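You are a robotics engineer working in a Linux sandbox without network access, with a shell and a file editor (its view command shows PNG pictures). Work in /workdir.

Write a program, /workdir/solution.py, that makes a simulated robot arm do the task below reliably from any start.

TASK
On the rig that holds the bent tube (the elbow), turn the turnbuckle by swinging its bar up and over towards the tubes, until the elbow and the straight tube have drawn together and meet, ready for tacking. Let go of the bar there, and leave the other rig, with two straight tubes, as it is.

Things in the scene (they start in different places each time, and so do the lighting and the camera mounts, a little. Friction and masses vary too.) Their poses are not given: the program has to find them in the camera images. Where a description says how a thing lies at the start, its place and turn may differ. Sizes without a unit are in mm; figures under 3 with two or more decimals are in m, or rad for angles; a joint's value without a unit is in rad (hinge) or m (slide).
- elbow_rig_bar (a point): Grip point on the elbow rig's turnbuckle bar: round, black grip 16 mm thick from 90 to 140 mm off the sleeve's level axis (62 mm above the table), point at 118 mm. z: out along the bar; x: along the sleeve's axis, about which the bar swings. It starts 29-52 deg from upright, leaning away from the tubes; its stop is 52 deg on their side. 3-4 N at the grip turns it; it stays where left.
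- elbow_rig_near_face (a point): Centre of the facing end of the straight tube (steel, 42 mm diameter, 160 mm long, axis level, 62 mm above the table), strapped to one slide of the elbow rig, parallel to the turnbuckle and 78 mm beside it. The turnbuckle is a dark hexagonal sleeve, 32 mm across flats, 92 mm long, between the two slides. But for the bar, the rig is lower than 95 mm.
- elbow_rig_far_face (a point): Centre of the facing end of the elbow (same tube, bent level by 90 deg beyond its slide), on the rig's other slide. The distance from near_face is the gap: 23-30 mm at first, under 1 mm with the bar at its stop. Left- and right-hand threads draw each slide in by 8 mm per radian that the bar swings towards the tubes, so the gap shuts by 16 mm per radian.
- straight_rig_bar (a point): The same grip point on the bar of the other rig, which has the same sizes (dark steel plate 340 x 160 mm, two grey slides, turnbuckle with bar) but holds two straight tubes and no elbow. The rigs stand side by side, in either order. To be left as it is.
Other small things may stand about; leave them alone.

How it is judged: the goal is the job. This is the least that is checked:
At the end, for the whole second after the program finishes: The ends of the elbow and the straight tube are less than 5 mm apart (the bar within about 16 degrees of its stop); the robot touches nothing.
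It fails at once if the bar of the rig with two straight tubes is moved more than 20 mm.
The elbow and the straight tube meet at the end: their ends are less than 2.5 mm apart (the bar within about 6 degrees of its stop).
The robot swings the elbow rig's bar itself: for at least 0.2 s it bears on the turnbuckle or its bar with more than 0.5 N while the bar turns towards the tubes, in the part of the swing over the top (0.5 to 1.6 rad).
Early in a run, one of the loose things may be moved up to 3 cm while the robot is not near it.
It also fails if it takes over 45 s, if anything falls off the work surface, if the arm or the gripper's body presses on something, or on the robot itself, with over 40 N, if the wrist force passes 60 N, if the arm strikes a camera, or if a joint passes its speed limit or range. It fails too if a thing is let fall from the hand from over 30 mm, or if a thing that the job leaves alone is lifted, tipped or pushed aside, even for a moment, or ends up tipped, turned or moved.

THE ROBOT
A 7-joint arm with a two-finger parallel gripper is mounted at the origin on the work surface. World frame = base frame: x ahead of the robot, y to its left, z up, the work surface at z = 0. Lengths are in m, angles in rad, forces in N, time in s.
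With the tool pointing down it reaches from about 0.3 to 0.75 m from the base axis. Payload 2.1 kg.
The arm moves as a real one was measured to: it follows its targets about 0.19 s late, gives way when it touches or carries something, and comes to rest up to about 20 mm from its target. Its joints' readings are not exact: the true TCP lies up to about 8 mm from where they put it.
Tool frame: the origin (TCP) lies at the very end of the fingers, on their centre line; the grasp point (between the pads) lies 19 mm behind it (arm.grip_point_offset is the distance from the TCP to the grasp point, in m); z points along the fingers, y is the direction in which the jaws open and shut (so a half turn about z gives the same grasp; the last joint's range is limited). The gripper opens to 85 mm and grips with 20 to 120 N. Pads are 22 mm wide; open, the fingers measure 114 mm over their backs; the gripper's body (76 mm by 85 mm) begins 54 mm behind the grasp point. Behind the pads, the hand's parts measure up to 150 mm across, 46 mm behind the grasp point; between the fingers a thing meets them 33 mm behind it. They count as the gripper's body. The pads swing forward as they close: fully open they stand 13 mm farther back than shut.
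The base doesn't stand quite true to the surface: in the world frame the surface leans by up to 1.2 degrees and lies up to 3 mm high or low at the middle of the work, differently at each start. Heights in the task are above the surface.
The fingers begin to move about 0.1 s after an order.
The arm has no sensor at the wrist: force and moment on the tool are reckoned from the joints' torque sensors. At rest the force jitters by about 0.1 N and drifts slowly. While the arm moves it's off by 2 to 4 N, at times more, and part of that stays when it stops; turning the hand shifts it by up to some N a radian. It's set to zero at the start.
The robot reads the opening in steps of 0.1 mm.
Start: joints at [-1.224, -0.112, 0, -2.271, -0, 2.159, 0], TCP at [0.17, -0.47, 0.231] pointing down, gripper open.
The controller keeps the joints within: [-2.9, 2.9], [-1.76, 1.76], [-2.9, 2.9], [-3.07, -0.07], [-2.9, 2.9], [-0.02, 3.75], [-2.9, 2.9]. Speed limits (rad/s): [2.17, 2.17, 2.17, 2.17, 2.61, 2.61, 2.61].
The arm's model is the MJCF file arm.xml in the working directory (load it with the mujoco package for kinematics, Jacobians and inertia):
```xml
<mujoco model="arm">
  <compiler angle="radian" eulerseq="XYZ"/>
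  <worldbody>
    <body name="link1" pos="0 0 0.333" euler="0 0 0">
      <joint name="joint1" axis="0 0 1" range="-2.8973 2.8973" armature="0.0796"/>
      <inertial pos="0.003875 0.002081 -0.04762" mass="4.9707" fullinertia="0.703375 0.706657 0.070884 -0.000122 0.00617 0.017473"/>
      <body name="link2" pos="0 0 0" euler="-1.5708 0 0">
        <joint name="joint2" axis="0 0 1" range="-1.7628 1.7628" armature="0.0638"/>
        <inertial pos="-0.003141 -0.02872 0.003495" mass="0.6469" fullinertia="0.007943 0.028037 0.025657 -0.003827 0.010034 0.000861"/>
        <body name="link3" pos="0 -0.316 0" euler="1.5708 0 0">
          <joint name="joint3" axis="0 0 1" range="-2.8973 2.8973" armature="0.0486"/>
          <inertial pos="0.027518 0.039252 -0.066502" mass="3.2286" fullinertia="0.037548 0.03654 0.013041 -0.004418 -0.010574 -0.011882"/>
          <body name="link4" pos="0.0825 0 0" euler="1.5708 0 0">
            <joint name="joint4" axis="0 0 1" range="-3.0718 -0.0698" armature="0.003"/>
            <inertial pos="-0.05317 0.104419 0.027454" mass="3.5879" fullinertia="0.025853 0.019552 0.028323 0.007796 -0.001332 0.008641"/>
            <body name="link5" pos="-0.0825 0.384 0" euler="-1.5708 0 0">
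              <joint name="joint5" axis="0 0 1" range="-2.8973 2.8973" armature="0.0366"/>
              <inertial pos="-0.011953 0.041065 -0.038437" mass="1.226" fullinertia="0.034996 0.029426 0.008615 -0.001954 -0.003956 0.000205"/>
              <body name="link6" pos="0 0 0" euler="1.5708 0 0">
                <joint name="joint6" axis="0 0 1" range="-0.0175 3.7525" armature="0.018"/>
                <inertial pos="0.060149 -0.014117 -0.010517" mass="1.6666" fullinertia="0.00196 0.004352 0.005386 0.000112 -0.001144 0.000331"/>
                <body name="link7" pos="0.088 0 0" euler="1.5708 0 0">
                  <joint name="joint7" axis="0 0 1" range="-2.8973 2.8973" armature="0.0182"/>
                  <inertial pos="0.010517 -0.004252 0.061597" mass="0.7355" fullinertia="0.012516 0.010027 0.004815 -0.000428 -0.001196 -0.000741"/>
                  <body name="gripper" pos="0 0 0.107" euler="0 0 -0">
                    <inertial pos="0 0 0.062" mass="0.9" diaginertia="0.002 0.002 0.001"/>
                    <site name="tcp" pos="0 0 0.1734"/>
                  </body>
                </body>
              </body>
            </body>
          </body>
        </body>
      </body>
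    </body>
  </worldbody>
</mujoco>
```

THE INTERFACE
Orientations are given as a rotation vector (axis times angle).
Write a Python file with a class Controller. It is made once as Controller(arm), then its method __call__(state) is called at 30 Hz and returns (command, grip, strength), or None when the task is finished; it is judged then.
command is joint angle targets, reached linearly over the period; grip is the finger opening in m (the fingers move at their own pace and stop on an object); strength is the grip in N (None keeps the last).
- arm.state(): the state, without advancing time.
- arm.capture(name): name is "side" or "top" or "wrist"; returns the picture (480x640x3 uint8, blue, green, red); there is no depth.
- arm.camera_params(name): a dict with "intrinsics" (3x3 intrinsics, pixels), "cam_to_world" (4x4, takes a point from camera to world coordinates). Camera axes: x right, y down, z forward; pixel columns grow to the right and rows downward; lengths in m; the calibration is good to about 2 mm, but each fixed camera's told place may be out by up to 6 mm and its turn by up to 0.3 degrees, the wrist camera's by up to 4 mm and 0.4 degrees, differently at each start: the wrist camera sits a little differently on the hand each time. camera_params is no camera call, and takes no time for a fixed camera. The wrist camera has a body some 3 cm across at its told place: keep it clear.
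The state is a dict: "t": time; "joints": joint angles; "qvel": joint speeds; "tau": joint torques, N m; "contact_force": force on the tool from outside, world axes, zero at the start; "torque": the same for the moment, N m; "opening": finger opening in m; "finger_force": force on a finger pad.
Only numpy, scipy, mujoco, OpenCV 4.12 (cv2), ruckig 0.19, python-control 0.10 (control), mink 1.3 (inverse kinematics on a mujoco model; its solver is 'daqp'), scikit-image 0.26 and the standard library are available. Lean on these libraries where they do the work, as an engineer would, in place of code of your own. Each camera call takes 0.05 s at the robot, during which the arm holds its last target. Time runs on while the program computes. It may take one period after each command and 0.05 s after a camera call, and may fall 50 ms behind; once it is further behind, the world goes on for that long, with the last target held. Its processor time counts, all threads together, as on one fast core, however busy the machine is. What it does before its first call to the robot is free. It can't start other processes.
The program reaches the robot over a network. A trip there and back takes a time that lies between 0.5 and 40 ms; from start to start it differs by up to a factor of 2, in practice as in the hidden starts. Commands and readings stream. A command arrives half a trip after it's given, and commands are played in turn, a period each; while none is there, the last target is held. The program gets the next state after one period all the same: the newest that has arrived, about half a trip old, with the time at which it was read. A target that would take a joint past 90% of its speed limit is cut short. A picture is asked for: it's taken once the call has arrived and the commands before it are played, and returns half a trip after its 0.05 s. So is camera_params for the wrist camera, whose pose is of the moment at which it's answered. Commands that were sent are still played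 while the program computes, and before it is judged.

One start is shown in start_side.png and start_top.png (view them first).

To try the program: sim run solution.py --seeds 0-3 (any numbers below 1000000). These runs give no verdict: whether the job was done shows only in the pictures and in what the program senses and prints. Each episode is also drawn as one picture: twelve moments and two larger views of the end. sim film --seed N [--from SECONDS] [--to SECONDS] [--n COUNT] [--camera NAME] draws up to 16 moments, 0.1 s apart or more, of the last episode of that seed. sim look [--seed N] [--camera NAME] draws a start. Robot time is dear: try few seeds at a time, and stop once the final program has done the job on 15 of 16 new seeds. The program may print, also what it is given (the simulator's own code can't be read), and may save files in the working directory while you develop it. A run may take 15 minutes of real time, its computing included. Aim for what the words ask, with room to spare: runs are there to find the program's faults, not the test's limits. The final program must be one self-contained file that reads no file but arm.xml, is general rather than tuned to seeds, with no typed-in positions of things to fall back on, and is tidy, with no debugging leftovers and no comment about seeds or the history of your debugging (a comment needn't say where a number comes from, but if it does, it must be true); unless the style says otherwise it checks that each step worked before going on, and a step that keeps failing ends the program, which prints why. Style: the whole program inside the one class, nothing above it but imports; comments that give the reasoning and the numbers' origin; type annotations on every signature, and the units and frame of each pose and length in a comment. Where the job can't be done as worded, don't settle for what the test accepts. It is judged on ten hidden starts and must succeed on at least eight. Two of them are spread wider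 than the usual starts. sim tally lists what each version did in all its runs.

View /workdir/start_side.png

View /workdir/start_top.png

```bash
cd /workdir; ls -la; sim --help; sim run --help; sim look --help; sim film --help; nproc
```

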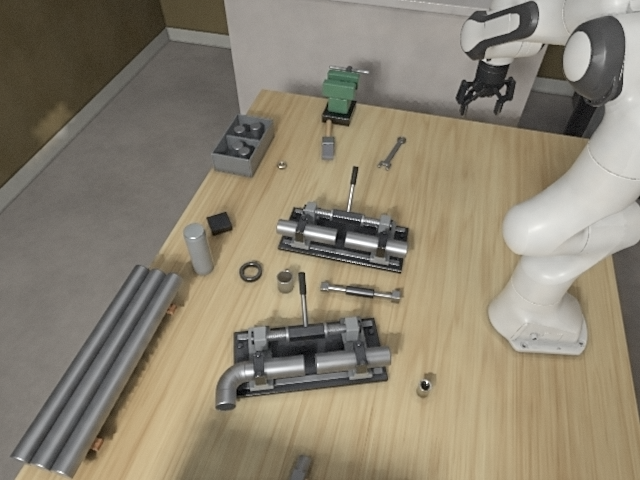

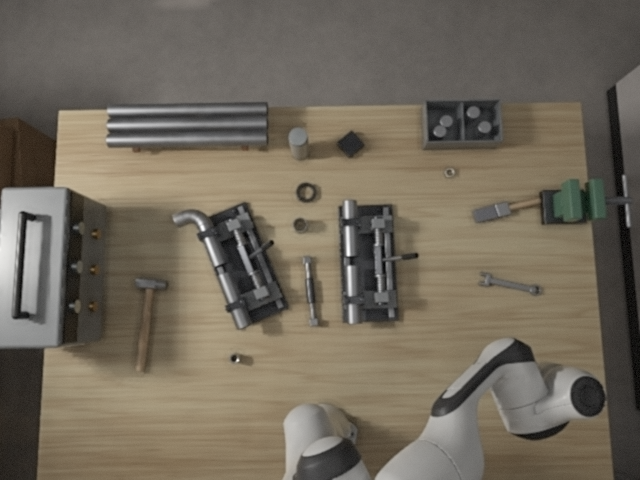

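```text
total 788
drwxr-xr-x  3 agent agent   4096 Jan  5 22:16 .
drwxr-xr-x 23 root  root    4096 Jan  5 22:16 ..
-rw-r--r--  1 agent agent   2535 Jan  1  1970 arm.xml
drwxr-xr-x  2 agent agent   4096 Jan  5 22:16 pics
-rw-r--r--  1 agent agent 406065 Jan  1  1970 start_side.png
-rw-r--r--  1 agent agent 377099 Jan  1  1970 start_top.png
usage: sim [-h] {run,look,film,tally} ...

positional arguments:
  {run,look,film,tally}

options:
  -h, --help            show this help message and exit
usage: sim run [-h] [--seeds SEEDS] [--film] program

positional arguments:
  program

options:
  -h, --help     show this help message and exit
  --seeds SEEDS
  --film
usage: sim look [-h] [--seed SEED] [--camera CAMERA]

options:
  -h, --help       show this help message and exit
  --seed SEED
  --camera CAMERA
usage: sim film [-h] [--seed SEED] [--from START] [--to STOP] [--n N]
                [--camera CAMERA]

options:
  -h, --help       show this help message and exit
  --seed SEED
  --from START
  --to STOP
  --n N
  --camera CAMERA
4
```

```bash
cd /workdir; for s in 1 2 3 4 5 6 7 8; do sim look --seed $s --camera top; done; sim look --seed 1 --camera wrist; sim look --seed 1; ls pics; sim tally
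```

```text
picture: /workdir/pics/look_1.png
picture: /workdir/pics/look_2.png
picture: /workdir/pics/look_3.png
picture: /workdir/pics/look_4.png
picture: /workdir/pics/look_5.png
picture: /workdir/pics/look_6.png
picture: /workdir/pics/look_7.png
picture: /workdir/pics/look_8.png
picture: /workdir/pics/look_9.png
picture: /workdir/pics/look_10.png
look_1.png
look_10.png
look_2.png
look_3.png
look_4.png
look_5.png
look_6.png
look_7.png
look_8.png
look_9.png
no runs yet
```

```bash
cd /workdir; python -c "
import cv2,numpy as np
I=[cv2.imread(f'pics/look_{i}.png') for i in range(1,11)]
print([i.shape for i in I])
cv2.imwrite('m.png',np.vstack([np.hstack(I[k:k+3]) for k in (0,3,6)]))"
```

View /workdir/m.png

```text
[(480, 640, 3), (480, 640, 3), (480, 640, 3), (480, 640, 3), (480, 640, 3), (480, 640, 3), (480, 640, 3), (480, 640, 3), (480, 640, 3), (480, 640, 3)]
```

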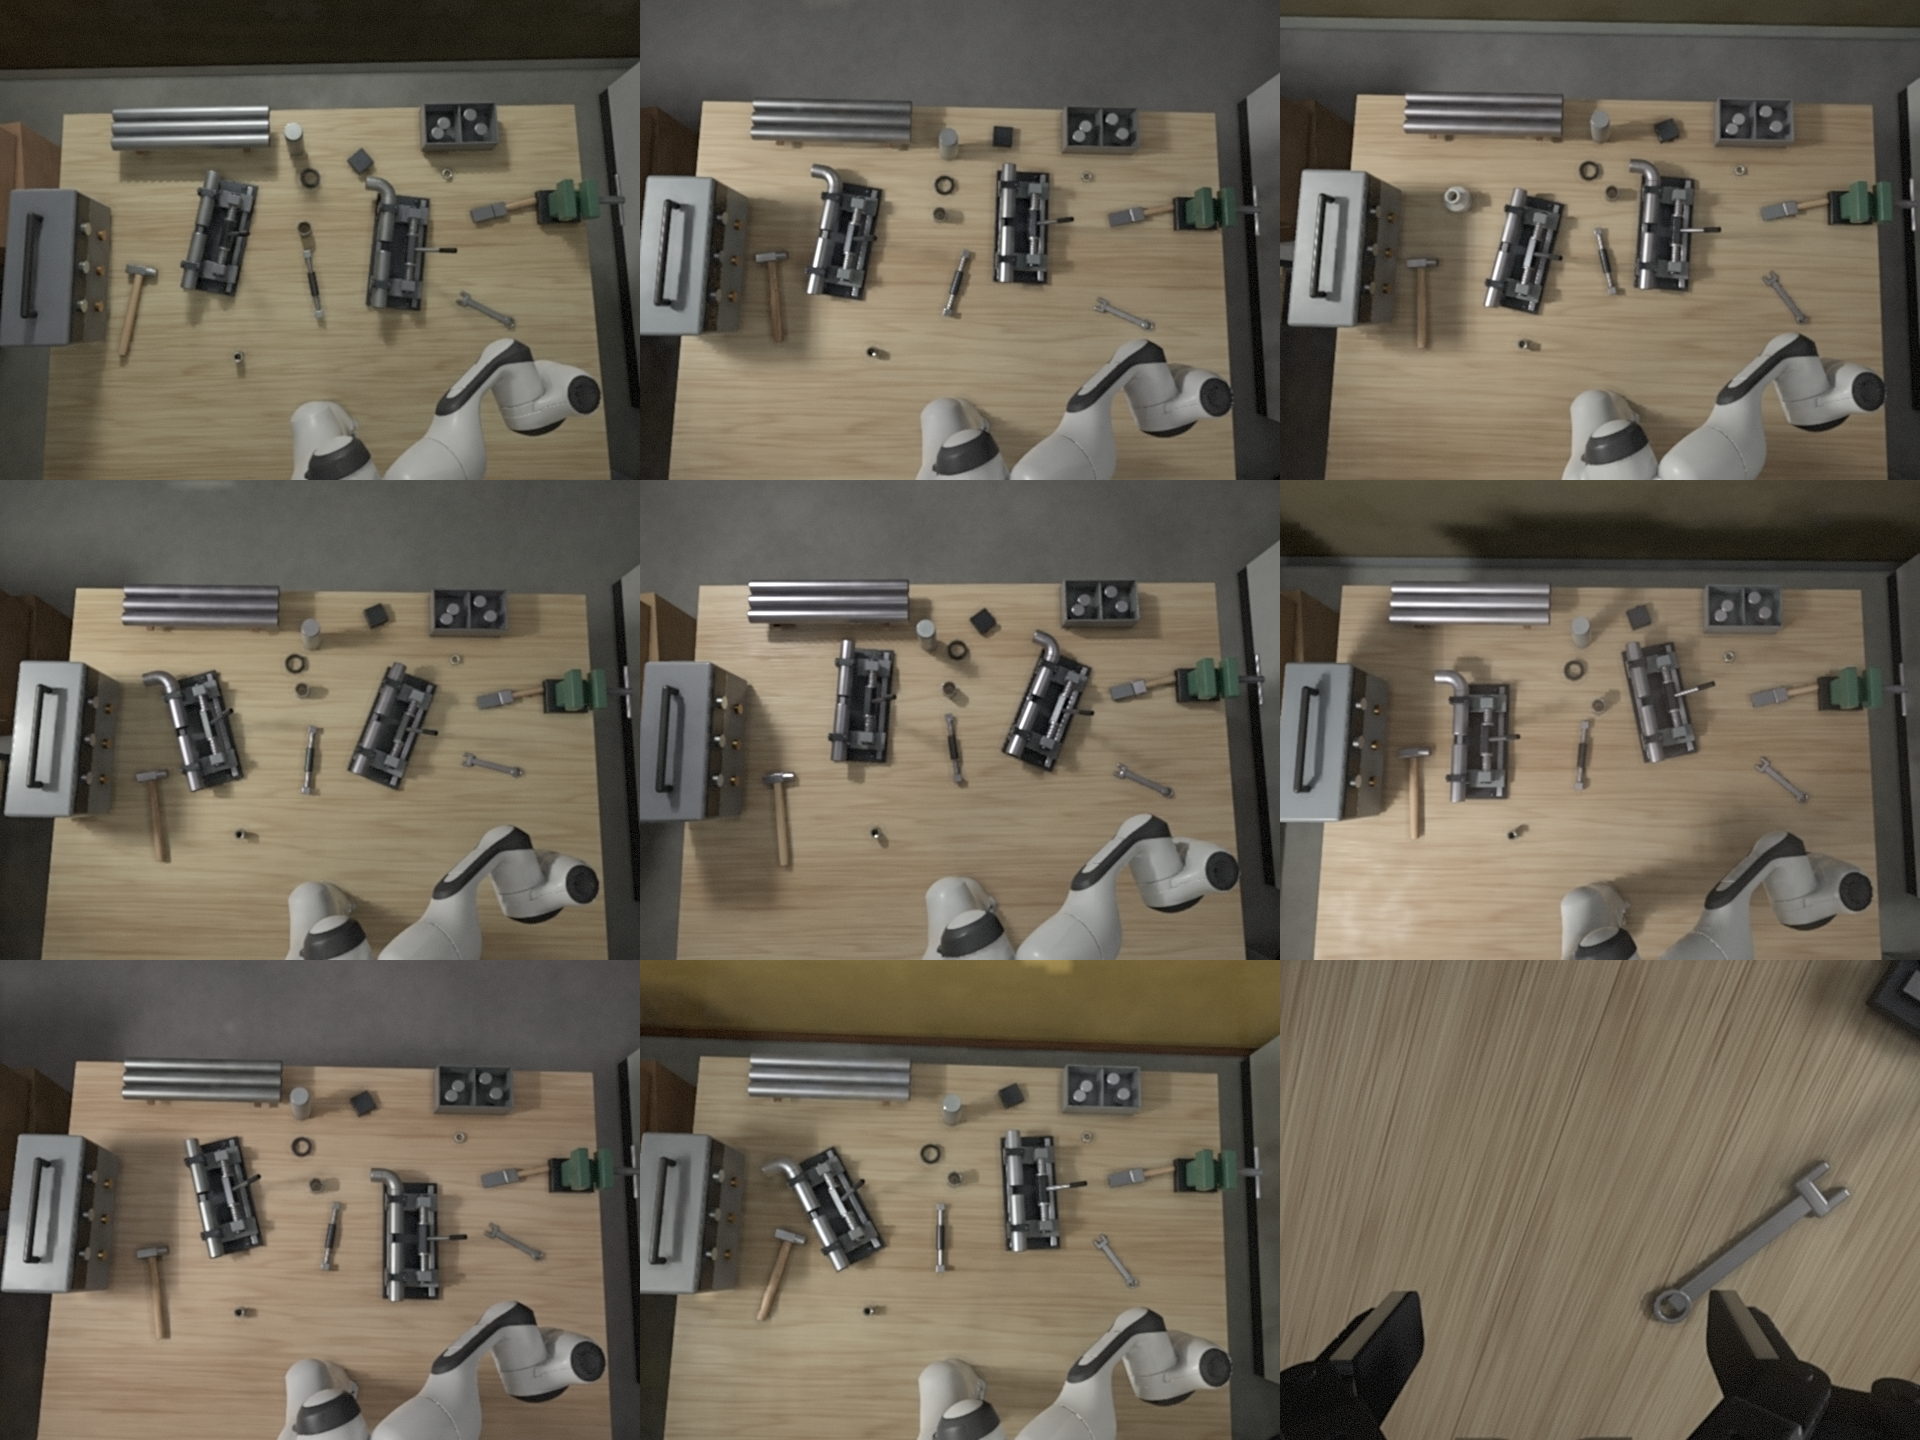

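```bash
cd /workdir; mkdir -p d; cat > probe.py <<'E'
import pickle,time,numpy as np,glob
class Controller:
    def __init__(s,arm): s.arm=arm
    def __call__(s,st):
        d={n:(s.arm.capture(n),s.arm.camera_params(n)) for n in('top','side','wrist')}
        d['st']=st
        f='d/p%d.pkl'%int(d['top'][0].sum()%100000)
        pickle.dump(d,open(f,'wb'))
        np.set_printoptions(precision=4,suppress=True)
        print(f,s.arm.grip_point_offset,st)
        for n in('top','side','wrist'):print(n,d[n][1])
        return None
E
sim run probe.py --seeds 0-1; ls d
```

```text
seed 0: ran (1.46 s)
  peaks (forces smoothed over 0.04 s; joint_speed as a share of its limit): {'wrist_N': 0.1, 'joint_speed': 0.0}
  printed:
    d/p90015.pkl 0.0187 {'t': 0.0, 'joints': array([-1.224 , -0.1047,  0.    , -2.2702,  0.    ,  2.1592,  0.    ]), 'qvel': array([-0.0006, -0.0001, -0.0009, -0.0001,  0.0003,  0.0013, -0.0002]), 'tau': array([ -0.103 , -26.9012,  -0.2113,  23.0272,   0.5796,   2.6376,
             0.031 ]), 'contact_force': array([0., 0., 0.]), 'torque': array([-0.002 , -0.0013, -0.003 ]), 'finger_force': 0.0, 'opening': 0.08536500000000001}
    top {'intrinsics': array([[521.5982,   0.    , 323.8567],
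           [  0.    , 521.5982, 234.3035],
           [  0.    ,   0.    ,   1.    ]]), 'cam_to_world': array([[-0.0073, -0.9899,  0.1416,  0.3318],
           [-0.9999,  0.0087,  0.0088, -0.0257],
           [-0.0099, -0.1415, -0.9899,  1.5322],
           [ 0.    ,  0.    ,  0.    ,  1.    ]])}
    side {'intrinsics': array([[474.702 ,   0.    , 316.8373],
           [  0.    , 474.702 , 236.1577],
           [  0.    ,   0.    ,   1.    ]]), 'cam_to_world': array([[-0.9576, -0.2246,  0.1807,  0.3232],
           [-0.288 ,  0.7208, -0.6305,  0.7082],
           [ 0.0113, -0.6558, -0.7549,  1.0114],
           [ 0.    ,  0.    ,  0.    ,  1.    ]])}
    wrist {'intrinsics': array([[478.8553,   0.    , 314.4941],
           [  0.    , 478.8553, 245.2518],
           [  0.    ,   0.    ,   1.    ]]), 'cam_to_world': array([[ 0.9404,  0.3273,  0.0924,  0.1528],
           [ 0.3401, -0.9046, -0.2569, -0.4021],
           [-0.0005,  0.273 , -0.962 ,  0.3711],
           [ 0.    ,  0.    ,  0.    ,  1.    ]])}
seed 1: ran (1.46 s)
  peaks (forces smoothed over 0.04 s; joint_speed as a share of its limit): {'wrist_N': 0.09, 'joint_speed': 0.0}
  printed:
    d/p73541.pkl 0.0187 {'t': 0.0, 'joints': array([-1.224 , -0.1047,  0.    , -2.2702,  0.    ,  2.1592, -0.    ]), 'qvel': array([-0.0007,  0.0006,  0.0002,  0.0014,  0.0004,  0.0001, -0.0001]), 'tau': array([  0.4182, -27.0358,   0.3577,  22.9841,   0.5907,   2.6279,
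             0.0292]), 'contact_force': array([0., 0., 0.]), 'torque': array([ 0.003 , -0.0068,  0.002 ]), 'finger_force': 0.0, 'opening': 0.08536500000000001}
    top {'intrinsics': array([[521.5982,   0.    , 323.8567],
           [  0.    , 521.5982, 234.3035],
           [  0.    ,   0.    ,   1.    ]]), 'cam_to_world': array([[-0.02  , -0.991 ,  0.1326,  0.3395],
           [-0.9998,  0.0203,  0.0004,  0.0036],
           [-0.0031, -0.1326, -0.9912,  1.5538],
           [ 0.    ,  0.    ,  0.    ,  1.    ]])}
    side {'intrinsics': array([[474.702 ,   0.    , 316.8373],
           [  0.    , 474.702 , 236.1577],
           [  0.    ,   0.    ,   1.    ]]), 'cam_to_world': array([[-0.9674, -0.1926,  0.1643,  0.3393],
           [-0.2531,  0.7291, -0.6359,  0.7349],
           [ 0.0027, -0.6568, -0.7541,  1.0174],
           [ 0.    ,  0.    ,  0.    ,  1.    ]])}
    wrist {'intrinsics': array([[478.8553,   0.    , 314.4941],
           [  0.    , 478.8553, 245.2518],
           [  0.    ,   0.    ,   1.    ]]), 'cam_to_world': array([[ 0.9404,  0.3273,  0.0924,  0.1528],
           [ 0.3401, -0.9046, -0.2569, -0.4021],
           [-0.0005,  0.273 , -0.962 ,  0.3711],
           [ 0.    ,  0.    ,  0.    ,  1.    ]])}
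2 run
p73541.pkl
p90015.pkl
```

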